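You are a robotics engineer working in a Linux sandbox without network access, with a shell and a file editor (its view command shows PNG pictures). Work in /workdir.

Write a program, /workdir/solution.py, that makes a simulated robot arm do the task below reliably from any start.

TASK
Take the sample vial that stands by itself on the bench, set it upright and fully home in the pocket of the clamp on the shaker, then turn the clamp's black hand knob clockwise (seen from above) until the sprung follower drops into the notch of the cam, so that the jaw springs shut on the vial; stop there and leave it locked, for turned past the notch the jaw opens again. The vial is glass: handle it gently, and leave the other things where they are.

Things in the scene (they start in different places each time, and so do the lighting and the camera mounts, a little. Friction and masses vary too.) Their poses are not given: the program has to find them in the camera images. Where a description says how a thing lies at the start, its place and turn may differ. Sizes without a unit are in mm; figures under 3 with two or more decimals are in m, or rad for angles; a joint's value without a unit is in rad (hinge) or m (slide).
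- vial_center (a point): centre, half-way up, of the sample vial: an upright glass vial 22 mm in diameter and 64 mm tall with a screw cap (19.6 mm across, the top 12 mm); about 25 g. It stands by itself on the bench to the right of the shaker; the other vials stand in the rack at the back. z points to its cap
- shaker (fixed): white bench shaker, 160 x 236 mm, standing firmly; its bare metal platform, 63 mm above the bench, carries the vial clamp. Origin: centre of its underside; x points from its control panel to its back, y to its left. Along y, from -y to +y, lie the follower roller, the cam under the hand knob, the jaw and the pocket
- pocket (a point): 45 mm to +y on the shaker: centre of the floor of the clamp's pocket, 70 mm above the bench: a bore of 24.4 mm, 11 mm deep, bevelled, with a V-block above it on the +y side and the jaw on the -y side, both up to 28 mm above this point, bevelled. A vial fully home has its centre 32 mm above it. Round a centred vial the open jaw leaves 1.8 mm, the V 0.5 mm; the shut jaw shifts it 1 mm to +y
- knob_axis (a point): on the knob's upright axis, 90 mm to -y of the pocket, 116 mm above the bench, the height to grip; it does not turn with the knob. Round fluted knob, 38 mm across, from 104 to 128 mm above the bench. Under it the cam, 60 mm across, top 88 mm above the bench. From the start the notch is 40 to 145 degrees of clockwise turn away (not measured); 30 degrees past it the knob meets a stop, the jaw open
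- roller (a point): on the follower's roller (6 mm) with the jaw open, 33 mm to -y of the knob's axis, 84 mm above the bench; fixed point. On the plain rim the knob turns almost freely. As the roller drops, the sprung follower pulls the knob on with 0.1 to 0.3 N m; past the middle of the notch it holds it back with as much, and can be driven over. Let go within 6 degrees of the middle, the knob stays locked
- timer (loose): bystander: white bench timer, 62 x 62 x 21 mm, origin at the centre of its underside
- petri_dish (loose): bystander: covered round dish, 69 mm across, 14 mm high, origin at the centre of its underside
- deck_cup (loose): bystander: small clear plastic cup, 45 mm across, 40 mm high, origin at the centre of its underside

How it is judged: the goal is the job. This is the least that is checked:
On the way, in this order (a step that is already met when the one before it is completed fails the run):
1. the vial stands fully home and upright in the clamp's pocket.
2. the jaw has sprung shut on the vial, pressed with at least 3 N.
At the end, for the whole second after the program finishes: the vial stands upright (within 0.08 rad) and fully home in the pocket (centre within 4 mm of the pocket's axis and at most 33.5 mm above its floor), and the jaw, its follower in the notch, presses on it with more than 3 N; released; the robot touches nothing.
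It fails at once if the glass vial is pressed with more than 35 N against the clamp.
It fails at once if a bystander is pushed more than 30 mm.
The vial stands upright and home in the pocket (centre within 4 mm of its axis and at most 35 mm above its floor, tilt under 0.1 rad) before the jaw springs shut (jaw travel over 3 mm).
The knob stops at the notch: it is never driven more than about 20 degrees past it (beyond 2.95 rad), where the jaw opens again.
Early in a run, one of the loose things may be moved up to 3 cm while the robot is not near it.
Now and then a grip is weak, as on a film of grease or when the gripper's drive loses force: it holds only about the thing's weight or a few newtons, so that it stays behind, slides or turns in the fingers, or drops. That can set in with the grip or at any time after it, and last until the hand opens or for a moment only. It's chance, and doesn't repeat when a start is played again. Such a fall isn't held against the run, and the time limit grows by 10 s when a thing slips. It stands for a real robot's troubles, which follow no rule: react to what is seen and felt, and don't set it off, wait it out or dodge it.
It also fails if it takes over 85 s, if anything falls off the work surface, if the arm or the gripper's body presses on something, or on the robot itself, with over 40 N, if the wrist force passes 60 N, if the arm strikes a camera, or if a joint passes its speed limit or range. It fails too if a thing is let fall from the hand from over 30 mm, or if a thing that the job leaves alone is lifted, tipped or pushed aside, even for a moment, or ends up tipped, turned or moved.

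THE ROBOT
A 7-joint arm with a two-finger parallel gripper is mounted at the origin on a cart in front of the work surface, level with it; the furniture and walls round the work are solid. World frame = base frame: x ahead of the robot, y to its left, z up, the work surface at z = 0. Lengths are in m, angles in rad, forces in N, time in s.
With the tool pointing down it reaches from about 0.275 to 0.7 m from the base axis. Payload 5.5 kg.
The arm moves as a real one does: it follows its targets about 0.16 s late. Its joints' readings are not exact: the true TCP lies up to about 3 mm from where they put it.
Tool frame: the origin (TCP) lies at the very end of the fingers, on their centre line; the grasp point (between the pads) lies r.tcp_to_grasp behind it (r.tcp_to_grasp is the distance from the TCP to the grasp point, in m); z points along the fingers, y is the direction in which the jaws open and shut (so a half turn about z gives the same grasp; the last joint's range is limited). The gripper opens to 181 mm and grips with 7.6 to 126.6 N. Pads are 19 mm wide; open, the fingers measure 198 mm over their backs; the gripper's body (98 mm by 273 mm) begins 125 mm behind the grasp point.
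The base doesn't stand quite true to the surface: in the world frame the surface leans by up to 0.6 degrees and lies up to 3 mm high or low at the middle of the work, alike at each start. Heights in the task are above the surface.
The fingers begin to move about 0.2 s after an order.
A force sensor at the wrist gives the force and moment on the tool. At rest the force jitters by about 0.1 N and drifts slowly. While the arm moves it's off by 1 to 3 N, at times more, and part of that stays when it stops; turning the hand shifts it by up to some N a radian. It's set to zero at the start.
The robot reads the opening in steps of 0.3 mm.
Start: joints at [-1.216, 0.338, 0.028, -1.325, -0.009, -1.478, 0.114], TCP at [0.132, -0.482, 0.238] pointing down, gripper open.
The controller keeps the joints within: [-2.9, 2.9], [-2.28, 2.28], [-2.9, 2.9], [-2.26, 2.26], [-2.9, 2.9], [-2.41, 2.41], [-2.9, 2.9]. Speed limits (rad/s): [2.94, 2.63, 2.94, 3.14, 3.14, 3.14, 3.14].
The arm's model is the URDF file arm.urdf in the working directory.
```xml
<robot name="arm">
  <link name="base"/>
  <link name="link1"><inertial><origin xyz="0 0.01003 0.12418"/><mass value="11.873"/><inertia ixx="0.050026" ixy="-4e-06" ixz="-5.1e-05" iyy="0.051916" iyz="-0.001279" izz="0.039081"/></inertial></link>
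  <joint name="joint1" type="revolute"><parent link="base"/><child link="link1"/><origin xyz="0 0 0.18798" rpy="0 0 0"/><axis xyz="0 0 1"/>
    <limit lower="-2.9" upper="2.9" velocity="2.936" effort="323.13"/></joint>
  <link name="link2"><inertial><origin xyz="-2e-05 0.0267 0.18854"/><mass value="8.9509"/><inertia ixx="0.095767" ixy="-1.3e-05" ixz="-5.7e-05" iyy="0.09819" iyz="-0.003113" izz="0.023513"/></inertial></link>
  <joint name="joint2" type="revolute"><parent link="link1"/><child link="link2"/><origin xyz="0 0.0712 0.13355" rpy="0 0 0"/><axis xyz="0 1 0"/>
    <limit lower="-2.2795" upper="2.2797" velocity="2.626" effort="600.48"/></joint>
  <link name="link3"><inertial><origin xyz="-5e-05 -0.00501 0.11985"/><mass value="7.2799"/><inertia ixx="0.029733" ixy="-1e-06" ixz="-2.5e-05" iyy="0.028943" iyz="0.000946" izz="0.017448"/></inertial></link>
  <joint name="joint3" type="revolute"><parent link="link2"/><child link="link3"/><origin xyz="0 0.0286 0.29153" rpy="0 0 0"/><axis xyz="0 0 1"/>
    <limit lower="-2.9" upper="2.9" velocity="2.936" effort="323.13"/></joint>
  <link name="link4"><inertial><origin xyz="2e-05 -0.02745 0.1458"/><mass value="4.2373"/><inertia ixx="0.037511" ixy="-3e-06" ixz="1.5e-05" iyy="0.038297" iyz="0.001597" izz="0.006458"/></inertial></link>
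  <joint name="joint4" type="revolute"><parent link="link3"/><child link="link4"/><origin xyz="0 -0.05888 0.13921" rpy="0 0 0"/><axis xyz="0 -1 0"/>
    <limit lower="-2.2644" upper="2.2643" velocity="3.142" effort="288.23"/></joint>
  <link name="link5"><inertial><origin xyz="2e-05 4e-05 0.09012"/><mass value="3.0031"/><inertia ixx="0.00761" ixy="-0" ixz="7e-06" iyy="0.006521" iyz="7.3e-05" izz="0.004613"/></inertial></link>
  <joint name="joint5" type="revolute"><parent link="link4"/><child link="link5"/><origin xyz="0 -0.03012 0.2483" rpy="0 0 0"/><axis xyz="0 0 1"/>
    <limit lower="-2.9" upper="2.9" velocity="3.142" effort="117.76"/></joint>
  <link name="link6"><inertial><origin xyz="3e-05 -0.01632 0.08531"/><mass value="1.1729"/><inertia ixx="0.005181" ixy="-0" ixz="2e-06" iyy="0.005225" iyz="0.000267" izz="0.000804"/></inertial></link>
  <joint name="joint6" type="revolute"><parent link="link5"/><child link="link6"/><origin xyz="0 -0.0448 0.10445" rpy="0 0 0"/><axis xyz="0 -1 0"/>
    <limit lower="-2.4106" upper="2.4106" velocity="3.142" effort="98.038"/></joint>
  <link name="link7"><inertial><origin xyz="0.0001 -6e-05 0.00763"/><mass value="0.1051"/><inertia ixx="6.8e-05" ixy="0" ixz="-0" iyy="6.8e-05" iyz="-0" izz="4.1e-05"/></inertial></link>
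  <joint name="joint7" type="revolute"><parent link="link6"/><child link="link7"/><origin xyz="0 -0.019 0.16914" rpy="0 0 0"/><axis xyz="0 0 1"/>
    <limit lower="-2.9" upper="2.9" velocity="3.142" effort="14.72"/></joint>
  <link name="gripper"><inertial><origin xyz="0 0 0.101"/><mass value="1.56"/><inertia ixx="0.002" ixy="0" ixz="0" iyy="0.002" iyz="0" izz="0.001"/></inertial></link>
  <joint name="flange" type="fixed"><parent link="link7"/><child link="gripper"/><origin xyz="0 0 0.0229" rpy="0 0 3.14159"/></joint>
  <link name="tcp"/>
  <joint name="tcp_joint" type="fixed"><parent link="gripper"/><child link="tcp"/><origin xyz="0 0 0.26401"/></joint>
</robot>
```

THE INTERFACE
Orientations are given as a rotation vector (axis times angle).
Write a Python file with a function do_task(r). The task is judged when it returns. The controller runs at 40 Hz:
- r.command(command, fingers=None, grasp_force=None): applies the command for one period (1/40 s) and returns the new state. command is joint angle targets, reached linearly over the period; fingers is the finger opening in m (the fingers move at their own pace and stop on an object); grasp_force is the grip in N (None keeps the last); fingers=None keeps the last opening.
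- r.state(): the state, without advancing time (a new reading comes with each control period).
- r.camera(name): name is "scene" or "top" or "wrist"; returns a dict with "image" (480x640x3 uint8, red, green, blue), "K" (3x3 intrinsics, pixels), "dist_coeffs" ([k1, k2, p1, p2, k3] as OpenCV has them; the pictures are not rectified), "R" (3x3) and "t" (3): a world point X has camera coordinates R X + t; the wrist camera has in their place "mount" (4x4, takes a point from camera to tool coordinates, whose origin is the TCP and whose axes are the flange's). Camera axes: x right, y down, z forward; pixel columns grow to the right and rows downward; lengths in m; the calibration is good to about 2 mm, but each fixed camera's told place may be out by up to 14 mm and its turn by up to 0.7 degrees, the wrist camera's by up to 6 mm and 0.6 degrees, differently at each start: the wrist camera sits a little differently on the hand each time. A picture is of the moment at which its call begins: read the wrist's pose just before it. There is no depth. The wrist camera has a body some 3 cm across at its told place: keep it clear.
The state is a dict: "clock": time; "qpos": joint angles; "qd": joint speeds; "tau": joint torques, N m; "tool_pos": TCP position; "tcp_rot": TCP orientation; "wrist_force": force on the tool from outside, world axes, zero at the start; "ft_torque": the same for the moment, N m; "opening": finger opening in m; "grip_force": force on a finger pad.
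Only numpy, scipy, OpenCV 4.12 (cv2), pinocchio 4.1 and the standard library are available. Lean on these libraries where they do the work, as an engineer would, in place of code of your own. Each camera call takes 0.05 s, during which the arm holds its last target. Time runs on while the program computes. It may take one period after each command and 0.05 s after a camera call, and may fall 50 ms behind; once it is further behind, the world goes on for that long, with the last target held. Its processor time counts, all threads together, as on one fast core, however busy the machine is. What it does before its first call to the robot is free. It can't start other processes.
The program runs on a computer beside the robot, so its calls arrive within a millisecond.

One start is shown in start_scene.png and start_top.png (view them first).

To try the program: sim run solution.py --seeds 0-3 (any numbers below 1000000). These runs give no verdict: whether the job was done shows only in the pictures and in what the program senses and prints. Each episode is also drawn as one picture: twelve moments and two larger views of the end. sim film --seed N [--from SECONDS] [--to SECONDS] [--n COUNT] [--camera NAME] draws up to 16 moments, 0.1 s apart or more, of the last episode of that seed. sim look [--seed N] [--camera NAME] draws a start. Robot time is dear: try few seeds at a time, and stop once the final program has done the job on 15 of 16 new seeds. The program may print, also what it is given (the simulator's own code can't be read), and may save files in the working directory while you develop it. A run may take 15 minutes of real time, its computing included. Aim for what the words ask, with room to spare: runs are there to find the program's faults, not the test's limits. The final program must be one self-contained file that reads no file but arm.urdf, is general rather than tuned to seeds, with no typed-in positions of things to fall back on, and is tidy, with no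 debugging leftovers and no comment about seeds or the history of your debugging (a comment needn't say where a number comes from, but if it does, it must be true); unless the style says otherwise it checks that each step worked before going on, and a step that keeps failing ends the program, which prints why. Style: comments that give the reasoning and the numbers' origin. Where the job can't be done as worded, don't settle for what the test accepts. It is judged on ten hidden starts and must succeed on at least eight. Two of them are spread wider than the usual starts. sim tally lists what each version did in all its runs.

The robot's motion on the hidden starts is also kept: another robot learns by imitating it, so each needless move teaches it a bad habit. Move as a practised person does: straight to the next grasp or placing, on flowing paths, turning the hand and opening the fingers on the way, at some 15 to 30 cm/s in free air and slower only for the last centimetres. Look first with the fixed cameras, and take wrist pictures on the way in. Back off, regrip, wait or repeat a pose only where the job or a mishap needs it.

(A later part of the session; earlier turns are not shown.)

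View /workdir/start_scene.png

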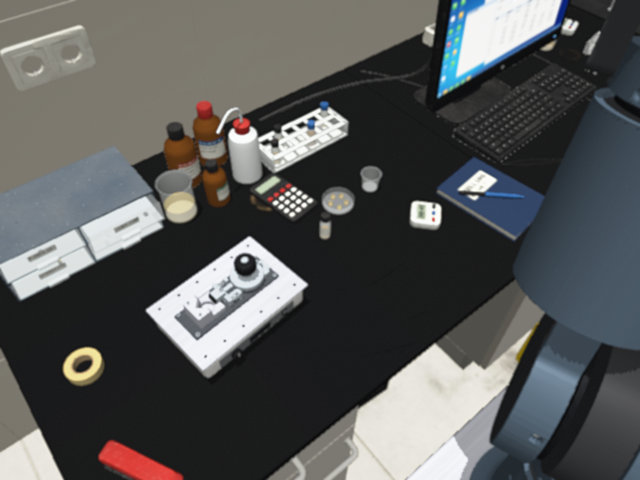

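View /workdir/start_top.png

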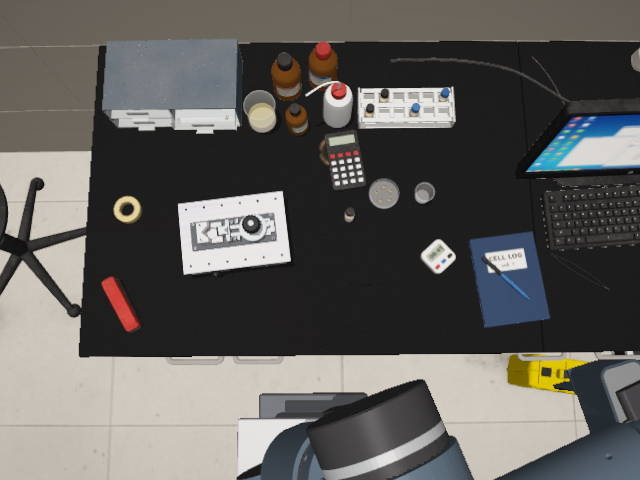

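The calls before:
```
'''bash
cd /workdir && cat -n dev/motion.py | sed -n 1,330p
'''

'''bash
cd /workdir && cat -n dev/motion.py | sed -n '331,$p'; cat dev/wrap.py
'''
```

```text
     1	
     2	
     3	# --------------------------------------------------------------------------- the arm
     4	
     5	PERIOD = 1 / 40
     6	LAG = 0.16  # the arm follows its targets this late (task)
     7	CRUISE = 0.2  # mean speed of a move in free air
     8	TURN_RATE = 1.1  # mean turning rate; a move's peak is 1.875 times it, under the 2.6 rad/s limit
     9	X, Y, Z, YAW, PITCH = range(5)
    10	
    11	
    12	def min_jerk(u):
    13	    u = np.clip(u, 0, 1)
    14	    return u ** 3 * (10 - 15 * u + 6 * u * u)
    15	
    16	
    17	def hand_pose(p):
    18	    """The tool frame for (x, y, z, yaw, pitch): pointing down, the camera's side toward
    19	    yaw, then swung by pitch about the line between the fingers."""
    20	    T = pose(p[:3], p[YAW] * UP)
    21	    T[:3, :3] = T[:3, :3] @ np.diag([1.0, -1.0, -1.0]) @ pin.exp3(np.array([0, p[PITCH], 0]))
    22	    return T
    23	
    24	
    25	class Arm:
    26	    """Drives the hand along a sum of overlapping minimum-jerk strokes. A new stroke can be
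    27	    laid on top at any time, so corrections bend the path without stopping it."""
    28	
    29	    def __init__(self, r):
    30	        self.r = r
    31	        self.model = pin.buildModelFromUrdf("arm.urdf")
    32	        self.data = self.model.createData()
    33	        self.tcp = self.model.getFrameId("tcp")
    34	        self.state = r.state()
    35	        self.q = np.array(self.state["qpos"])
    36	        self.origin = np.r_[self.state["tool_pos"], heading(self.tool), 0]
    37	        self.strokes = []  # (start time, duration, displacement)
    38	        self.sent = [self.q] * 5  # the targets of the last periods
    39	        self.due = self.q  # where the joints would be if only the lag held them back
    40	        self.stiffen = 0.0
    41	        self.fingers, self.grip = self.opening, 15.0
    42	        self.history = [self.state]
    43	
    44	    clock = property(lambda self: self.state["clock"])
    45	    opening = property(lambda self: self.state["opening"])
    46	    position = property(lambda self: np.array(self.state["tool_pos"]))
    47	    tool = property(lambda self: pose(self.state["tool_pos"], self.state["tcp_rot"]))
    48	    goal = property(lambda self: self.planned(np.inf))
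    49	    arrival = property(lambda self: max([start + length for start, length, _ in self.strokes], default=0))
    50	
    51	    def planned(self, t):
    52	        return self.origin + sum(min_jerk((t - start) / length) * delta for start, length, delta in self.strokes)
    53	
    54	    def recent(self, key, count):
    55	        return np.array([state[key] for state in self.history[-count:]])
    56	
    57	    def refresh(self):
    58	        """Catch up with time that has passed outside step(). After more than a picture's
    59	        worth the path is put off by the rest, or the target would jump."""
    60	        before, self.state = self.clock, self.r.state()
    61	        for _ in range(round((self.clock - before) / PERIOD)):
    62	            self.model_lag(self.q)
    63	        late = self.clock - before - 2 * PERIOD
    64	        if late > 0:
    65	            self.strokes = [(start + late, length, delta) for start, length, delta in self.strokes]
    66	
    67	    def stroke(self, delta, duration=None, delay=0.0):
    68	        """Add a displacement; returns the time at which it ends."""
    69	        self.refresh()
    70	        delta = np.r_[delta, np.zeros(5 - len(delta))]
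    71	        duration = duration or self.duration(delta)
    72	        self.strokes.append((self.clock + delay, duration, delta))
    73	        self.stiffen = 0.8
    74	        return self.clock + delay + duration
    75	
    76	    @staticmethod
    77	    def duration(delta):
    78	        length = np.linalg.norm(delta[:3])
    79	        # Short moves are bounded by acceleration (about 1 m/s^2) rather than by speed.
    80	        return max(length / CRUISE, 2.4 * np.sqrt(length), np.abs(delta[3:]).max(initial=0) / TURN_RATE, 0.3)
    81	
    82	    def aim(self, goal, duration=None, delay=0.0):
    83	        """Add the stroke that makes the path end at goal (its first coordinates)."""
    84	        return self.stroke(goal - self.goal[:len(goal)], duration, delay)
    85	
    86	    def brake(self, duration=0.3):
    87	        """Give up the planned strokes and run out smoothly, on the second half of a
    88	        minimum-jerk stroke whose peak speed is the present speed."""
    89	        here = self.planned(self.clock)
    90	        delta = (self.planned(self.clock + PERIOD) - here) / PERIOD * 2 * duration / 1.875
    91	        self.origin, self.strokes = here - delta / 2, [(self.clock - duration, 2 * duration, delta)]
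    92	
    93	    def stay(self):
    94	        """Make the hand's present place the target. Against a fixed thing, any distance
    95	        left would wind the joint servos up to tens of newtons (measured)."""
    96	        self.origin, self.strokes = np.r_[self.position, self.planned(self.clock)[3:]], []
    97	        self.stiffen = 0.0
    98	
    99	    def joints_for(self, T, q):
   100	        """Inverse kinematics from nearby joint angles. Joint 3 is left as it is, which
   101	        keeps the elbow up and the solution unique."""
   102	        q = q.copy()
   103	        for _ in range(3):
   104	            J = pin.computeFrameJacobian(self.model, self.data, q, self.tcp, pin.LOCAL_WORLD_ALIGNED)
   105	            now = pin.updateFramePlacement(self.model, self.data, self.tcp)
   106	            error = np.r_[T[:3, 3] - now.translation, pin.log3(T[:3, :3] @ now.rotation.T)]
   107	            free = [0, 1, 3, 4, 5, 6]
   108	            q[free] += np.linalg.solve(J[:, free].T @ J[:, free] + 1e-6 * np.eye(6), J[:, free].T @ error)
   109	        return q
   110	
   111	    def joint_path(self, waypoints):
   112	        """Joint angles at 24 steps along each leg of a path from the present goal."""
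   113	        path, last = [self.q], self.goal
   114	        for point in waypoints:
   115	            for p in np.linspace(last, point, 25)[1:]:
   116	                path.append(self.joints_for(hand_pose(p), path[-1]))
   117	            last = point
   118	        return np.array(path)
   119	
   120	    def can_follow(self, waypoints):
   121	        """Whether a path is within the joints' ranges and clear of singularities."""
   122	        path = self.joint_path(waypoints)
   123	        return np.all(np.abs(path) < self.model.upperPositionLimit - 0.08) and np.abs(np.diff(path, axis=0)).max() < 0.3
   124	
   125	    def swing(self, goal):
   126	        """aim() for large turns of a leaning hand, slowed to keep the joints under 1.8 rad/s."""
   127	        steepest = 24 * np.abs(np.diff(self.joint_path([goal])[1:], axis=0)).max()
   128	        return self.aim(goal, max(self.duration(goal - self.goal), 1.875 * steepest / 1.8))
   129	
   130	    def step(self, lead=0.0):
   131	        """One control period. Friction makes joints stick when they reverse, which takes
   132	        the hand up to 5 mm off its path (measured), so a share of each joint's distance
   133	        from where it is due is added to its target."""
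   134	        self.refresh()
   135	        q = self.joints_for(hand_pose(self.planned(self.clock + PERIOD + lead)), self.q)
   136	        if np.any(np.abs(q) > self.model.upperPositionLimit - 0.02):
   137	            raise Failure("the hand cannot reach its goal within the joints' ranges")
   138	        push = self.stiffen * np.clip(self.due - self.state["qpos"], -0.01, 0.01)
   139	        self.q = q
   140	        self.state = self.r.command(q + push, fingers=self.fingers, grasp_force=self.grip)
   141	        self.history.append(self.state)
   142	        self.model_lag(q)
   143	
   144	    def model_lag(self, target):
   145	        """The lag acts as a dead time of 3.5 periods and a 0.08 s low-pass (measured)."""
   146	        self.sent = self.sent[1:] + [target]
   147	        self.due = self.due + (1 - np.exp(-PERIOD / 0.08)) * ((self.sent[0] + self.sent[1]) / 2 - self.due)
   148	
   149	    def force(self):
   150	        return self.recent("wrist_force", 2).mean(0)
   151	
   152	    def run_until(self, t):
   153	        while self.clock < t:
   154	            self.step()
   155	
   156	    def picture(self, survey):
   157	        """A wrist picture. The target stands still for two periods while it is taken, so
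   158	        it is first sent one period ahead, which keeps the motion even."""
   159	        self.step(lead=PERIOD)
   160	        before = self.history[-2]
   161	        change = np.linalg.inv(self.tool) - np.linalg.inv(pose(before["tool_pos"], before["tcp_rot"]))
   162	        view = View(self.r.camera("wrist"), survey.mount, self.tool, self.opening,
   163	                    change / (self.clock - before["clock"]))
   164	        view.place(survey.mount, survey.age)
   165	        self.refresh()
   166	        return view
   167	
   168	
   169	# --------------------------------------------------------------------------- the job
   170	
   171	# The fingertips take the vial 35 mm above its base: 17 mm of pad on the glass, and 7 mm
   172	# clear of the clamp when it is home.
   173	GRIP_HEIGHT = 35 * MM
   174	HOVER = VIAL_H + 45 * MM  # fingertips over the vial, before they go down
   175	LOOKOUT = 0.2  # from this height the wrist camera takes in half a metre of bench
   176	# 12 N holds the 0.25 N vial easily, yet it slides in the pads at about 19 N (measured),
   177	# long before it could be pressed on the clamp with the forbidden 35 N.
   178	VIAL_GRIP = 12.0
   179	# 18 N slips on the knob at 0.75 N m (measured), so 14 N carries twice the rim's peak drag
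   180	# and still gives way before an off-centre grip can load the wrist much.
   181	KNOB_GRIP = 14.0
   182	VIAL_OPENING = 2 * VIAL_R + 18 * MM
   183	KNOB_OPENING = 2 * KNOB_R + 16 * MM
   184	# Midway between the V (0.5 mm away) and the far side of the bore (1.2 mm away).
   185	SEAT = POCKET + (0, -0.3 * MM, 0)
   186	KNOB_HOLD = KNOB - 7 * MM * UP  # fingertips 5 mm above the knob's lower edge
   187	
   188	# How the knob feels (measured). On the rim it drags with 0.13 N m and a ripple of 3.75 degrees;
   189	# the mean over one ripple stays within 0.05 N m of that. In the notch the mean falls by
   190	# 0.15 N m, and the middle comes 7.3 degrees after it has fallen by 0.08 N m. Some 2 degrees
   191	# further on the follower begins to hold the knob back.
   192	RIPPLE = 3.75 * DEG
   193	DROP = 0.08
   194	DROP_TO_MIDDLE = 7.3 * DEG
   195	MIDDLE_TO_FLANK = 3 * DEG
   196	KNOB_RATE = 35 * DEG  # the lag's travel, 5.6 degrees, then fits between the drop and the middle
   197	FIRST_DROP, LAST_DROP = 25 * DEG, 150 * DEG  # the notch is 40 to 145 degrees away (task)
   198	CLEAR = np.array([0, 0, 0.12, 0, 0])  # a lift that takes a fallen vial over the shaker's corner
   199	TRIES = 4
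   200	
   201	
   202	class Mishap(Exception):
   203	    """A step went wrong in a way that can be put right."""
   204	
   205	
   206	class Job:
   207	    def __init__(self, r):
   208	        self.r = r
   209	        self.arm = arm = Arm(r)
   210	        top, scene = View(r.camera("top")), View(r.camera("scene"))
   211	        self.top, shaker = top, find_shaker(top)
   212	        vial = find_vial(top, scene, shaker)
   213	        shot = r.camera("wrist")
   214	        self.survey = Survey(shot, shaker, vial)
   215	        self.survey.lock_on_fingers(View(shot, self.survey.mount, arm.tool, arm.opening), last=False)
   216	        arm.refresh()
   217	        self.next_look = 0.0
   218	        self.vial_in_sight = False
   219	        self.glass_width = None  # the opening as read with the glass in the fingers
   220	        self.grasp = None  # tool pose, and the vial's base in the camera's frame, when it was gripped
   221	        self.slide = 0.0  # how far the vial has since moved up in the fingers
   222	        self.rim_drag = self.rim_peak = None
   223	        self.knob_turned = 0.0
   224	
   225	    @property
   226	    def clamp_yaw(self):
   227	        """The camera on the shaker's +y side. The fingers then open across the clamp, and
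   228	        joint 7 has room for the whole turn of the knob."""
   229	        return heading(self.survey.shaker) + np.pi / 2
   230	
   231	    def yaw_at(self, vial):
   232	        """The same yaw at the vial, so that it is carried without a turn, as far as joint 7
   233	        (2.9 rad from the arm's plane) allows."""
   234	        return min(self.clamp_yaw, np.arctan2(vial[1], vial[0]) + 2.55)
   235	
   236	    def on_shaker(self, point):
   237	        return apply(self.survey.shaker, point)
   238	
   239	    def look(self, vial=False):
   240	        """Take a wrist picture and update the survey with it."""
   241	        arm, survey = self.arm, self.survey
   242	        view = arm.picture(survey)
   243	        if arm.state["grip_force"] < 1 and np.ptp(arm.recent("opening", 4)) < 0.4 * MM:
   244	            survey.add_fingers(view)
   245	        self.vial_in_sight = vial and survey.add_vial(view)
   246	        survey.add_shaker(view)
   247	        survey.solve(view)
   248	        self.next_look = arm.clock + 0.25
   249	        print('look', round(arm.clock,2), survey.vial_seen, survey.shaker_seen, survey.x[:3]*4, survey.x[3:6]*.4, survey.shaker[:3,3]*1e3, survey.vial*1e3) #DBG
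   250	        return view
   251	
   252	    def shut_on(self, width, grip):
   253	        """Close the fingers, slowly over the last 8 mm so as not to knock the thing, and
   254	        tell whether they stopped on something of that width."""
   255	        arm = self.arm
   256	        arm.grip, deadline = grip, arm.clock + 1.5
   257	        while arm.clock < deadline:
   258	            arm.fingers = max(arm.fingers - (0.2 if arm.fingers > width + 8 * MM else 0.06) * PERIOD, 0)
   259	            if arm.opening < width + 5 * MM:
   260	                arm.stay()
   261	            arm.step()
   262	            if arm.state["grip_force"] > 0.05 and np.ptp(arm.recent("opening", 3)) < 0.2 * MM:
   263	                break
   264	        arm.fingers = 0.0
   265	        return abs(arm.opening - width) < 2.5 * MM
   266	
   267	    def let_go(self, opening):
   268	        arm = self.arm
   269	        held, arm.fingers, deadline = arm.opening, opening, arm.clock + 1.0
   270	        while arm.opening < min(held + 5 * MM, opening - MM) and arm.clock < deadline:
   271	            arm.step()
   272	        self.grasp, self.slide = None, 0.0
   273	
   274	    def move_to(self, goal):
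   275	        self.arm.run_until(self.arm.aim(goal))
   276	
   277	    def lower_to_touch(self, floor):
   278	        """Go down at 9 mm/s until something is felt or the TCP is at the height floor."""
   279	        arm = self.arm
   280	        arm.run_until(arm.arrival + LAG)
   281	        zero = arm.force()
   282	        while arm.force()[2] - zero[2] < 2.5 and arm.position[2] > floor:
   283	            arm.origin[Z] -= 9 * MM * PERIOD
   284	            arm.step()
   285	        arm.stay()
   286	
   287	    # ---- the vial
   288	
   289	    def place_vial(self):
   290	        """Ends with the vial home and the open fingers round the knob."""
   291	        self.set_out()
   292	        for _ in range(TRIES):
   293	            try:
   294	                self.pick_up()
   295	                self.carry()
   296	                self.seat()
   297	                self.reach_knob()
   298	                return
   299	            except Mishap as what:
   300	                print(f"Mishap at {self.arm.clock:.1f} s: {what}.")
   301	            if self.recover_vial():
   302	                self.move_to(np.r_[self.on_shaker(KNOB_HOLD)[:2], self.arm.goal[Z], self.clamp_yaw])
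   303	                self.move_to(self.on_shaker(KNOB_HOLD))
   304	                return
   305	        raise Failure(f"the vial could not be set in the pocket in {TRIES} tries")
   306	
   307	    def set_out(self):
   308	        """Start toward the vial. The fingers stay wide for the first pictures, because
   309	        their spread is what shows the camera's height on the hand."""
   310	        arm, survey = self.arm, self.survey
   311	        start, end = arm.clock, arm.aim(np.r_[survey.vial + HOVER * UP, self.yaw_at(survey.vial)])
   312	        for delay, last in ((0.35, False), (0.7, True)):
   313	            arm.run_until(start + delay)
   314	            survey.lock_on_fingers(arm.picture(survey), last)
   315	        arm.fingers = VIAL_OPENING
   316	        arm.run_until((start + end) / 2)
   317	
   318	    def pick_up(self):
   319	        """Steer the running approach onto the vial, go down and grip it."""
   320	        arm, survey = self.arm, self.survey
   321	        over, down = arm.arrival, None  # when the hand is over the vial, and when it is down
   322	        while down is None or arm.clock < down - 0.1:
   323	            if arm.clock >= self.next_look and (down is None or arm.clock < down - 0.35):
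   324	                self.look(vial=True)
   325	                delay = 0.0
   326	                moved = np.linalg.norm(survey.vial[:2] - arm.goal[:2]) > 5 * MM
   327	                if moved and (down is not None or arm.goal[Z] < VIAL_H + 10 * MM):
   328	                    # Keep, or bring, the fingertips above the cap before going sideways.
   329	                    arm.brake(0.2)
   330	                    rise = max(VIAL_H + 15 * MM - arm.goal[Z], 0)
```

```text
   331	                    delay, down = (arm.stroke([0, 0, rise]) - arm.clock) * (arm.position[2] < VIAL_H + 10 * MM), None
   332	                miss = survey.vial[:2] - arm.goal[:2]
   333	                end = arm.stroke(miss, max(over - arm.clock, arm.duration(miss)), delay)
   334	                if moved:
   335	                    over = end + (0.5 if arm.goal[Z] < HOVER - 10 * MM else 0.0)
   336	                if down is not None:
   337	                    arm.stroke([0, 0, survey.vial[2] + GRIP_HEIGHT - arm.goal[Z]], down - arm.clock)
   338	            arm.step()
   339	            # Begun 0.65 s early, the descent reaches the cap with under 2 mm left to go sideways.
   340	            if down is None and arm.clock > over - 0.65 and survey.vial_seen >= 2:
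   341	                drop = (survey.vial[2] + GRIP_HEIGHT - arm.goal[Z]) * UP
   342	                down, zero = arm.stroke(drop, 1.6 * arm.duration(drop)), arm.force()
   343	            if down is None and arm.clock > over + 1.0:
   344	                raise Mishap("the wrist camera does not show the vial standing there")
   345	            if down is not None and arm.force()[2] - zero[2] > 8:
   346	                arm.stay()
   347	                raise Mishap("the fingers met something on the way down")
   348	        if not self.shut_on(2 * VIAL_R, VIAL_GRIP):
   349	            raise Mishap("the fingers did not close on the vial")
   350	        view = arm.picture(survey)
   351	        base = fit_upright_vial(view, survey.vial, gripped=True)
   352	        base = survey.vial if base is None else base
   353	        self.grasp, self.glass_width = (view.tool, apply(np.linalg.inv(view.camera), base)), arm.opening
   354	        print('held', round(arm.clock,2), self.held*1e3, apply(np.linalg.inv(view.tool), survey.vial)*1e3, base is survey.vial, survey.vial_seen) #DBG
   355	
   356	    @property
   357	    def held(self):
   358	        """The vial's base in the tool frame: where its line of sight met the bench when it
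   359	        was gripped. The bench's height keeps improving as the shaker comes into view."""
   360	        tool, sight = self.grasp
   361	        camera = tool @ self.survey.mount
   362	        scale = (self.survey.vial[2] - camera[2, 3]) / (camera[2, :3] @ sight)
   363	        return apply(self.survey.mount, scale * sight) - self.slide * UP
   364	
   365	    def hand_for(self, base):
   366	        """The TCP position that puts the held vial's base at a point."""
   367	        return base - hand_pose(self.arm.goal)[:3, :3] @ self.held
   368	
   369	    def watch_vial(self, view):
   370	        """Note how far the vial has slid in the fingers; False if it is not seen in them."""
   371	        shift = cap_shift(view, apply(view.tool, self.held), -view.tool[:3, 2], (-32 * MM, 32 * MM))
   372	        print('look   shift', shift and round(shift*1e3,1)) #DBG
   373	        if shift is not None and abs(shift) > 4.5 * MM:  # exposure alone gives up to 2.5 mm (measured)
   374	            self.slide += shift
   375	        return shift is not None
   376	
   377	    def holds_vial(self):
   378	        return self.grasp is not None and self.arm.opening > CAP_R
   379	
   380	    def carry(self):
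   381	        """One arch from the bench over the knob to just above the clamp."""
   382	        arm, survey = self.arm, self.survey
   383	        start = arm.position
   384	        mouth = SEAT + (CLAMP_TOP - POCKET[2] + 8 * MM) * UP
   385	        arm.stroke([0, 0, KNOB_TOP + 25 * MM], 1.1)
   386	        goal = self.hand_for(self.on_shaker(mouth))
   387	        across = np.r_[goal[:2] - arm.goal[:2], 0, self.clamp_yaw - arm.goal[YAW]]
   388	        length = arm.duration(across)
   389	        # By 0.65 s the vial is 10 cm up, and a stroke's first sixth covers only 3 % of its way.
   390	        over = arm.stroke(across, length, max(0.65 - length / 6, 0.25))
   391	        # The last third of the time covers a fifth of the way: the knob is then behind.
   392	        arm.stroke([0, 0, goal[2] - arm.goal[Z]], length / 3 + 0.4, over - length / 3 - arm.clock)
   393	        # The last picture is timed for when the hand is nearly still over the pocket.
   394	        looks = list(np.arange(over, arm.clock + 0.2, -0.3))
   395	        while arm.clock < over + 0.15:
   396	            if looks and arm.clock >= looks[-1]:
   397	                looks.pop()
   398	                self.watch_vial(self.look())
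   399	                miss = self.hand_for(self.on_shaker(mouth)) - arm.goal[:3]
   400	                arm.stroke(miss[:2], max(over - arm.clock, 0.3))
   401	                arm.stroke(miss[2] * UP, 0.4)  # at once, for a vial that has slid hangs lower
   402	            arm.step()
   403	            if not self.holds_vial():
   404	                raise Mishap("the vial has left the fingers")
   405	            # The cap is 2.4 mm narrower than the glass, so the opening tells of a long slide.
   406	            weak = (abs(self.slide) > 0 or arm.opening < self.glass_width - 1.5 * MM
   407	                    or arm.state["grip_force"] < VIAL_GRIP / 2)
   408	            # Past half-way the pocket is the nearest place to put the vial down.
   409	            if weak and np.linalg.norm(arm.position[:2] - start[:2]) < np.linalg.norm(across[:2]) / 2:
   410	                raise Mishap("the grip on the vial is weak")
   411	        if survey.shaker_seen < 2:
   412	            raise Mishap("the wrist camera did not show the shaker's platform")
   413	
   414	    def seat(self):
   415	        """Lower the vial into the pocket until it is felt on the floor."""
   416	        arm = self.arm
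   417	        home = self.hand_for(self.on_shaker(SEAT))
   418	        creep = arm.aim(home + 2 * MM * UP, 1.15) - 0.3
   419	        lowest = max(home[2] - 4 * MM, self.on_shaker(POCKET)[2] + CLAMP_TOP - POCKET[2] + 2 * MM)  # tips off the V
   420	        zero = None
   421	        while self.holds_vial():
   422	            if arm.clock > creep:
   423	                arm.origin[Z] -= 5 * MM * PERIOD
   424	            arm.step()
   425	            height = arm.position[2] - home[2]
   426	            if zero is None or height > CLAMP_TOP - POCKET[2] + 2 * MM:
   427	                zero = arm.recent("wrist_force", 4).mean(0)  # still in free air
   428	            force = arm.force() - zero
   429	            # A bevel may rub with a few newtons on the way in. In a weak grip the floor is
   430	            # not felt at all, and the vial just slides up in the fingers.
   431	            if force[2] > (3 if height < 3 * MM else 8) or np.linalg.norm(force[:2]) > 12 or arm.position[2] < lowest:
   432	                break
   433	        arm.stay()
   434	        view = arm.picture(self.survey)
   435	        if self.holds_vial():
   436	            self.watch_vial(view)
   437	            height = (apply(view.tool, self.held) - self.on_shaker(POCKET))[2]
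   438	            print('seat', round(arm.clock,2), (arm.position - home) * 1e3, force, height*1e3) #DBG
   439	            # The places where it can catch are 11 and 28 mm up.
   440	            if height > 7 * MM:
   441	                raise Mishap(f"the vial sticks {height / MM:.0f} mm above the pocket's floor")
   442	        else:
   443	            raise Mishap("the vial has left the fingers")
   444	        self.let_go(KNOB_OPENING)
   445	
   446	    # ---- putting things right
   447	
   448	    def recover_vial(self):
   449	        """Get the vial standing on the bench with the hand on its way to it, or tell (True)
   450	        that it has ended up in the pocket."""
   451	        arm, survey = self.arm, self.survey
   452	        arm.brake(0.2)
   453	        if self.holds_vial():
   454	            self.put_back()
   455	        self.let_go(VIAL_OPENING)
   456	        if np.linalg.norm(arm.goal[:2] - survey.vial[:2]) < 30 * MM:
   457	            self.look(vial=True)
   458	            if self.vial_in_sight:
   459	                self.next_look = arm.clock
   460	                return False
   461	        return self.search()
   462	
   463	    def put_back(self):
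   464	        """Stand the vial where it stood, since a fresh grip is a sound one."""
   465	        arm = self.arm
   466	        place, yaw = self.grasp[0][:3, 3], heading(self.grasp[0])
   467	        if np.linalg.norm(arm.goal[:2] - place[:2]) > 8 * MM:
   468	            local = apply(np.linalg.inv(self.survey.shaker), arm.goal[:3])
   469	            if local[2] < CLAMP_TOP + GRIP_HEIGHT and np.linalg.norm((local - POCKET)[:2]) < 15 * MM:
   470	                # Slowly out of the clamp: a quick start would throw the hand sideways.
   471	                rise = CLAMP_TOP + GRIP_HEIGHT + 3 * MM - local[2]
   472	                arm.run_until(arm.stroke(rise * UP, 0.6 + rise / 0.025) - 0.2)
   473	            # The vial may hang up to 29 mm lower than it was gripped.
   474	            near_shaker = (np.abs(local[:2]) < PLATFORM_HALF + 20 * MM).all()
   475	            rise = (KNOB_TOP if near_shaker else PLATFORM_Z) + GRIP_HEIGHT + 35 * MM - arm.goal[Z]
   476	            if rise > 0:
   477	                arm.run_until(arm.stroke(rise * UP) - 0.2)
   478	            arm.run_until(arm.aim(np.r_[place[:2], arm.goal[Z], yaw]) - 0.25)
   479	        if self.holds_vial() and arm.goal[Z] > place[2] + 2 * MM:
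   480	            self.watch_vial(arm.picture(self.survey))
   481	            end = arm.aim(np.r_[place[:2], min(place[2] + max(-self.slide, 0) + 5 * MM, arm.goal[Z])])
   482	            while arm.clock < end and self.holds_vial():
   483	                arm.step()
   484	            self.lower_to_touch(place[2])
   485	
   486	    def search(self):
   487	        """Look for the vial from above: in the pocket (True), standing, or lying."""
   488	        arm, survey = self.arm, self.survey
   489	        end = arm.stroke([0, 0, LOOKOUT - arm.goal[Z]])
   490	        arm.run_until(end - 0.4)
   491	        arm.fingers = 150 * MM  # out of the camera's way
   492	        # From here, from over its old place, and from over the pocket.
   493	        for vantage in (arm.goal[:2], survey.vial[:2], self.on_shaker(POCKET)[:2]):
   494	            arm.run_until(arm.aim(vantage) + LAG)
   495	            view = self.look()
   496	            if survey.shaker_seen and cap_over_pocket(view, survey.shaker):
   497	                arm.fingers = KNOB_OPENING
   498	                return True
   499	            standing = self.standing_vial(view)
   500	            if standing is None and find_lying_vial(view, survey.shaker):
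   501	                standing = self.stand_up()
   502	            if standing is not None:
   503	                survey.forget_vial(standing)
   504	                arm.fingers = VIAL_OPENING
   505	                arm.run_until(arm.aim(np.r_[standing[:2], arm.goal[Z], self.yaw_at(standing)]) - 0.6)
   506	                arm.stroke([0, 0, HOVER - arm.goal[Z]])
   507	                return False
   508	        raise Failure("the vial is neither in the pocket nor to be seen free on the bench")
   509	
   510	    def standing_vial(self, view):
   511	        bench = self.survey.vial[2] * UP
   512	        spots = small_pale_spots(view, 20 * MM) + bench
   513	        # Only in front of the rack, which stands beyond the arm's reach.
   514	        spots = spots[np.linalg.norm(spots, axis=1) < 0.72]
   515	        for score, base in sorted((best_vial_near(view, spot, 9 * MM)[::-1] for spot in spots), key=lambda f: -f[0]):
   516	            base = fit_upright_vial(view, base) if score > 50 else None
   517	            if base is not None:
   518	                return base
   519	        return None
   520	
   521	    def resting_vial(self):
   522	        """Centre and axis of the lying vial, once it has stopped rolling."""
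   523	        last, deadline = None, self.arm.clock + 8
   524	        while self.arm.clock < deadline:
   525	            found = find_lying_vial(self.look(), self.survey.shaker)
   526	            if found and last and np.linalg.norm(found[1] - last[1]) < 0.7 * MM:
   527	                return found[1:]
   528	            last = found
   529	            self.arm.run_until(self.arm.clock + 0.3)
   530	        raise Failure("the fallen vial does not come to rest in view")
   531	
   532	    def hand_is_clear(self, p, opening=VIAL_OPENING):
   533	        """Whether the open fingers stay off the shaker, and the gripper's body and the camera
   534	        stay over it, over the loose things (40 mm) and short of the furniture at the back."""
   535	        fingers = [(x, side * (opening / 2 + 9 * MM - 0.05 * z), z)
   536	                   for x in (-9.5 * MM, 9.5 * MM) for side in (-1, 1) for z in np.linspace(0, -66 * MM, 7)]
   537	        body = [(x, y, -0.136) for x in (-0.049, 0.049) for y in np.linspace(-0.137, 0.137, 9)]
   538	        body.append(self.survey.mount[:3, 3] + (0.015, 0, 0.015))
   539	        points = apply(hand_pose(p), np.array(fingers + body))
   540	        local = apply(np.linalg.inv(self.survey.shaker), points)
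   541	        is_body = np.arange(len(points)) >= len(fingers)
   542	        over = (np.abs(local[:, :2]) < PLATFORM_HALF + np.where(is_body, 15 * MM, 3 * MM)[:, None]).all(1)
   543	        clamp = over & is_body & (np.abs(local[:, 0]) < 50 * MM)
   544	        floor = np.select([clamp, over, is_body], [KNOB_TOP, PLATFORM_Z, 40 * MM], -np.inf)
   545	        return np.all(local[:, 2] > floor + 8 * MM) and np.linalg.norm(points[:, :2], axis=1).max() < 0.76
   546	
   547	    def plan_stand_up(self, centre, axis, spot):
   548	        """Hand poses that take a lying vial with the hand leaning toward its cap and stand
   549	        it on spot by leaning the other way, a quarter turn in all; and the width gripped."""
   550	        arm = self.arm
   551	        takes = []
   552	        for lean, along, turn in product(np.array([30, -30, 45, -45]) * DEG, (0, -12 * MM, 10 * MM),
   553	                                         (0, 2 * np.pi, -2 * np.pi)):
   554	            toward = -np.sign(lean) * axis
   555	            take = np.r_[centre + along * axis, np.arctan2(toward[1], toward[0]) + turn, lean]
   556	            take[Z] += 3 * MM - VIAL_R + 9.5 * MM * np.sin(abs(lean))  # the pad's corner 3 mm above the bench
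   557	            takes.append(take)
   558	        # The least turning first, and the middle of the vial before its ends.
   559	        takes.sort(key=lambda p: abs(p[YAW] - arm.goal[YAW]) + abs(p[PITCH]) + 50 * np.linalg.norm(p[:2] - centre[:2]))
   560	        for take in takes:
   561	            if not (self.hand_is_clear(take) and self.hand_is_clear(take + CLEAR / 3) and arm.can_follow([take + CLEAR, take])):
   562	                continue
   563	            base = apply(np.linalg.inv(hand_pose(take)), centre - VIAL_H / 2 * axis)
   564	            for swing in sorted(np.arange(-180, 181, 45) * DEG, key=abs):
   565	                put = np.r_[0, 0, 0, take[YAW] + swing, take[PITCH] - np.sign(take[PITCH]) * np.pi / 2]
   566	                put[:3] = spot - apply(hand_pose(put), base)
   567	                if self.hand_is_clear(put) and arm.can_follow([take + CLEAR, put + CLEAR, put]):
   568	                    return take, put, 2 * VIAL_R
   569	        return None
   570	
   571	    def plan_shift(self, centre, axis, spot):
   572	        """The same for a vial that lies where the hand cannot lean: take it from straight
   573	        above, by its sides or else its ends, and lay it on spot the way the hand can."""
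   574	        arm = self.arm
   575	        bearing = np.arctan2(axis[1], axis[0])
   576	        for swing in sorted(np.arange(-180, 180, 45) * DEG, key=abs):
   577	            if not self.plan_stand_up(spot + VIAL_R * UP, pin.exp3(swing * UP) @ axis, spot):
   578	                continue
   579	            for width, offset in ((2 * VIAL_R, 0), (VIAL_H, np.pi / 2)):
   580	                for yaw in sorted(bearing + offset + np.arange(-2, 3) * np.pi, key=lambda a: abs(a - arm.goal[YAW])):
   581	                    take = np.r_[centre + (4 * MM - VIAL_R) * UP, yaw, 0]
   582	                    put = np.r_[spot + 4 * MM * UP, yaw + swing, 0]
   583	                    if self.hand_is_clear(take, width + 18 * MM) and arm.can_follow([take + CLEAR, put + CLEAR]):
   584	                        return take, put, width
   585	        raise Failure("the fallen vial lies where the hand cannot take it")
   586	
   587	    def stand_up(self):
   588	        """Stand the lying vial on a clear spot of the bench, and return that spot."""
   589	        arm = self.arm
   590	        spot = clearest_spot(self.top, self.survey.shaker)
   591	        spot[2] = self.survey.vial[2]
   592	        for _ in range(3):
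   593	            centre, axis = self.resting_vial()
   594	            upright = self.plan_stand_up(centre, axis, spot)
   595	            print('lying', arm.clock, centre, axis, spot, upright) #DBG
   596	            moved = self.transfer(centre, *(upright or self.plan_shift(centre, axis, spot)))
   597	            arm.fingers = VIAL_OPENING if moved and upright else 150 * MM
   598	            # Straighten the hand before turning it: leaning, it cannot point every way.
   599	            arm.run_until(arm.swing(np.r_[arm.goal[:2], LOOKOUT, arm.goal[YAW], 0]) - 0.2)
   600	            if moved and upright:
   601	                return spot
   602	        raise Failure("the fallen vial could not be stood up")
   603	
   604	    def transfer(self, centre, take, put, width):
   605	        """Take the lying vial and set it down by feel; tell whether it came along."""
   606	        arm = self.arm
   607	        arm.fingers = width + 18 * MM
   608	        arm.run_until(arm.swing(take + CLEAR) + LAG)
   609	        found = find_lying_vial(self.look(), self.survey.shaker)
   610	        if found and np.linalg.norm(found[1] - centre) < 30 * MM:
   611	            take[:2] += (found[1] - centre)[:2]
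   612	        arm.aim(take + CLEAR / 20, 1.1)
   613	        self.lower_to_touch(take[Z] + MM)  # the lag carries it the rest
   614	        if self.shut_on(width, VIAL_GRIP):
   615	            arm.run_until(arm.aim(take + CLEAR, 1.1) - 0.3)
   616	            arm.run_until(arm.swing(put + CLEAR) - 0.3)
   617	        held = abs(arm.opening - width) < 4 * MM
   618	        if held:
   619	            arm.aim(put + CLEAR / 24, 1.1)
   620	            self.lower_to_touch(put[Z] - 8 * MM)
   621	        self.let_go(width + 24 * MM)
   622	        arm.run_until(arm.aim(arm.goal + CLEAR, 1.1) - 0.2)
   623	        return held
   624	
   625	    # ---- the knob
   626	
   627	    def lock_clamp(self):
   628	        for _ in range(TRIES):
   629	            if not self.shut_on(2 * KNOB_R, KNOB_GRIP):
   630	                raise Failure("the fingers did not close on the knob")
   631	            print('knob err', (self.arm.position-self.on_shaker(KNOB_HOLD))*1e3) #DBG
   632	            felt = self.turn_to_notch()
   633	            if self.leave_if_locked(felt):
   634	                return
   635	            print(f"Mishap at {self.arm.clock:.1f} s: the jaw is still open, so the grip on the knob must have slipped.")
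   636	            self.return_to_knob()
   637	        raise Failure(f"the jaw did not shut in {TRIES} tries")
   638	
   639	    def reach_knob(self):
   640	        """The open fingers pass either side of the vial and the knob, so a low arch will
   641	        do. It keeps them off the V-block when the joints' friction makes the hand sag."""
   642	        arm = self.arm
   643	        goal = np.r_[self.on_shaker(KNOB_HOLD), self.clamp_yaw]
   644	        rise = max(goal[Z] + 18 * MM - arm.goal[Z], 0)
   645	        arm.stroke([0, 0, rise], 0.5)
   646	        over = arm.stroke((goal - arm.goal[:4]) * (1, 1, 0, 1), delay=0.1)
   647	        drop = goal[Z] - arm.goal[Z]
   648	        end = arm.stroke([0, 0, drop], max(0.55, arm.duration(drop * UP)), over - 0.3 - arm.clock)
   649	        arm.run_until(over - 0.1)
   650	        view = self.look()
   651	        if not cap_over_pocket(view, self.survey.shaker):
   652	            raise Mishap("the vial does not stand in the pocket")
   653	        arm.aim(self.on_shaker(KNOB_HOLD), max(end - arm.clock, 0.3))
   654	        # An off-centre grip loads the wrist as the hand turns, so let the last 0.5 mm come in.
   655	        while arm.clock < end or (arm.clock < end + 0.5 and np.linalg.norm((arm.position - arm.goal[:3])[:2]) > 0.5 * MM):
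   656	            arm.step()
   657	        print('knob', round(arm.clock,2), jaw_travel(view, self.survey.shaker)) #DBG
   658	
   659	    def return_to_knob(self):
   660	        """Go back to the knob, unwinding the wrist only if the rest of the turn needs it."""
   661	        arm = self.arm
   662	        room = arm.model.upperPositionLimit[6] - 0.1 - arm.q[6]
   663	        unwind = max(LAST_DROP + DROP_TO_MIDDLE - self.knob_turned - room, 0)
   664	        arm.fingers = KNOB_OPENING
   665	        self.move_to(np.r_[self.on_shaker(KNOB_HOLD), arm.goal[YAW] + unwind])
   666	
   667	    def turn_to_notch(self):
   668	        """Turn clockwise into the middle of the notch; tell whether the notch was felt."""
   669	        arm = self.arm
   670	        zero = np.mean([s["ft_torque"][2] for s in arm.history[-40:] if s["grip_force"] == 0][-10:])
   671	        start_yaw, start_q7 = arm.origin[YAW], arm.state["qpos"][6]
   672	        angles, drags, smooth = [], [], []
   673	        rate, middle, felt = 0.0, None, False
   674	        while middle is None or angles[-1] < middle - 0.7 * DEG:
   675	            rate = min(rate + 3 * PERIOD, KNOB_RATE)
   676	            arm.origin[YAW] = max(arm.origin[YAW] - rate * PERIOD, start_yaw - (middle or np.inf))
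   677	            arm.step()
   678	            angle, drag = arm.state["qpos"][6] - start_q7, arm.state["ft_torque"][2] - zero
   679	            angles.append(max([angle] + angles[-1:]))
   680	            drags.append(drag)
   681	            smooth.append(np.interp(angle - np.linspace(0, RIPPLE, 16, endpoint=False), angles, drags).mean())
   682	            if self.rim_drag is None:
   683	                if angle > FIRST_DROP - 5 * DEG:  # so far it can only have been the plain rim
   684	                    rim = np.array(drags)[np.array(angles) > 5 * DEG]
   685	                    print('rim', rim.mean(), rim.max(), rim.std()) #DBG
   686	                    if rim.max() < 0.08:  # no ripple: the knob is not coming along
   687	                        break
   688	                    self.rim_drag, self.rim_peak = rim.mean(), rim.max()
   689	            elif drag > (self.rim_peak * 1.3 + 0.03 if middle is None else self.rim_peak):
   690	                middle, felt = angle - MIDDLE_TO_FLANK, True  # already on the far flank
   691	                print('flank', angle/DEG, drag) #DBG
   692	                break
   693	            elif middle is None and angle > 1.5 * RIPPLE and smooth[-1] < self.rim_drag - DROP:
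   694	                crossing = np.interp(self.rim_drag - DROP, [smooth[-1], smooth[-2]], [angles[-1], angles[-2]])
   695	                middle, felt = crossing + DROP_TO_MIDDLE, True
   696	                self.knob_turned += angle - 2 * RIPPLE
   697	                print('drop', round(arm.clock,2), angle/DEG) #DBG
   698	            elif middle is None and angle > LAST_DROP - self.knob_turned:
   699	                self.knob_turned = 0.0  # it slipped somewhere, so how far it has come is unknown
   700	                break
   701	            if rate == KNOB_RATE and len(angles) > 40 and angles[-1] - angles[-20] < 0.2 * DEG:
   702	                break  # the wrist has stalled
   703	        arm.origin[YAW] = start_yaw - (angles[-1] if middle is None else middle)
   704	        print('turn', round(arm.clock,2), middle and middle/DEG, np.array(drags[-8:])) #DBG
   705	        return felt
   706	
   707	    def leave_if_locked(self, felt):
   708	        """Let go, and rise if the jaw is seen shut. If the fingers hide it, it comes into
   709	        view as the hand rises and opens."""
   710	        arm = self.arm
   711	        arm.fingers = KNOB_OPENING
   712	        arm.run_until(arm.clock + 0.1)
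   713	        travel = jaw_travel(self.look(), self.survey.shaker)
   714	        self.let_go(KNOB_OPENING)
   715	        # A shut jaw has come 2.8 mm (task) and a little more as its pad gives.
   716	        if not felt if travel is None else travel < 2 * MM:
   717	            return False
   718	        print('jaw', travel and travel*1e3) #DBG
   719	        end = arm.stroke([0, 0, 70 * MM])
   720	        if travel is None:
   721	            arm.fingers = 110 * MM
   722	        while arm.clock < end + LAG:
   723	            if travel is None and arm.clock >= self.next_look:
   724	                travel = jaw_travel(self.look(), self.survey.shaker)
   725	                print('jaw', travel and travel*1e3) #DBG
   726	            arm.step()
   727	        print('jaw end', (jaw_travel(self.look(), self.survey.shaker) or np.nan)*1e3) #DBG
   728	        if travel is None:
   729	            print("The notch was felt, but the jaw could not be seen.")
   730	        return travel is None or travel > 2 * MM
   731	
   732	
   733	def do_task(r):
   734	    try:
   735	        job = Job(r)
   736	        job.place_vial()
   737	        job.lock_clamp()
   738	        print("The vial is in the pocket and the clamp is locked.")
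   739	    except Failure as why:
   740	        print(f"Stopped: {why}.")


_do_task = do_task
def _fault(s,f): return f
class _Rec:
    def __init__(s, r): s.r=r; s.log=[]; s.shots=[]; s.tcp_to_grasp=r.tcp_to_grasp
    def state(s): return s.r.state()
    def command(s,q,fingers=None,grasp_force=None):
        fingers=_fault(s,fingers)
        st=s.r.command(q,fingers=fingers,grasp_force=grasp_force); s.log.append((np.array(q),fingers,st)); return st
    def camera(s,n):
        st=s.r.state(); c=s.r.camera(n); s.shots.append((n,st,c)); return c
def do_task(r):
    import pickle,hashlib,traceback,io,contextlib
    np.set_printoptions(precision=2,suppress=True,linewidth=160)
    R=_Rec(r); out=io.StringIO()
    try:
        with contextlib.redirect_stdout(out): _do_task(R)
    except Exception: out.write(traceback.format_exc())
    finally:
        k=hashlib.md5(R.shots[0][2]['t'].tobytes()).hexdigest()[:5]
        open('/workdir/data/run_%s.txt'%k,'w').write(out.getvalue())
        print(k); print('\n'.join(l for l in out.getvalue().splitlines() if not l.startswith('look')))
        pickle.dump((R.shots,R.log),open('/workdir/data/run_%s.pkl'%k,'wb'))
```

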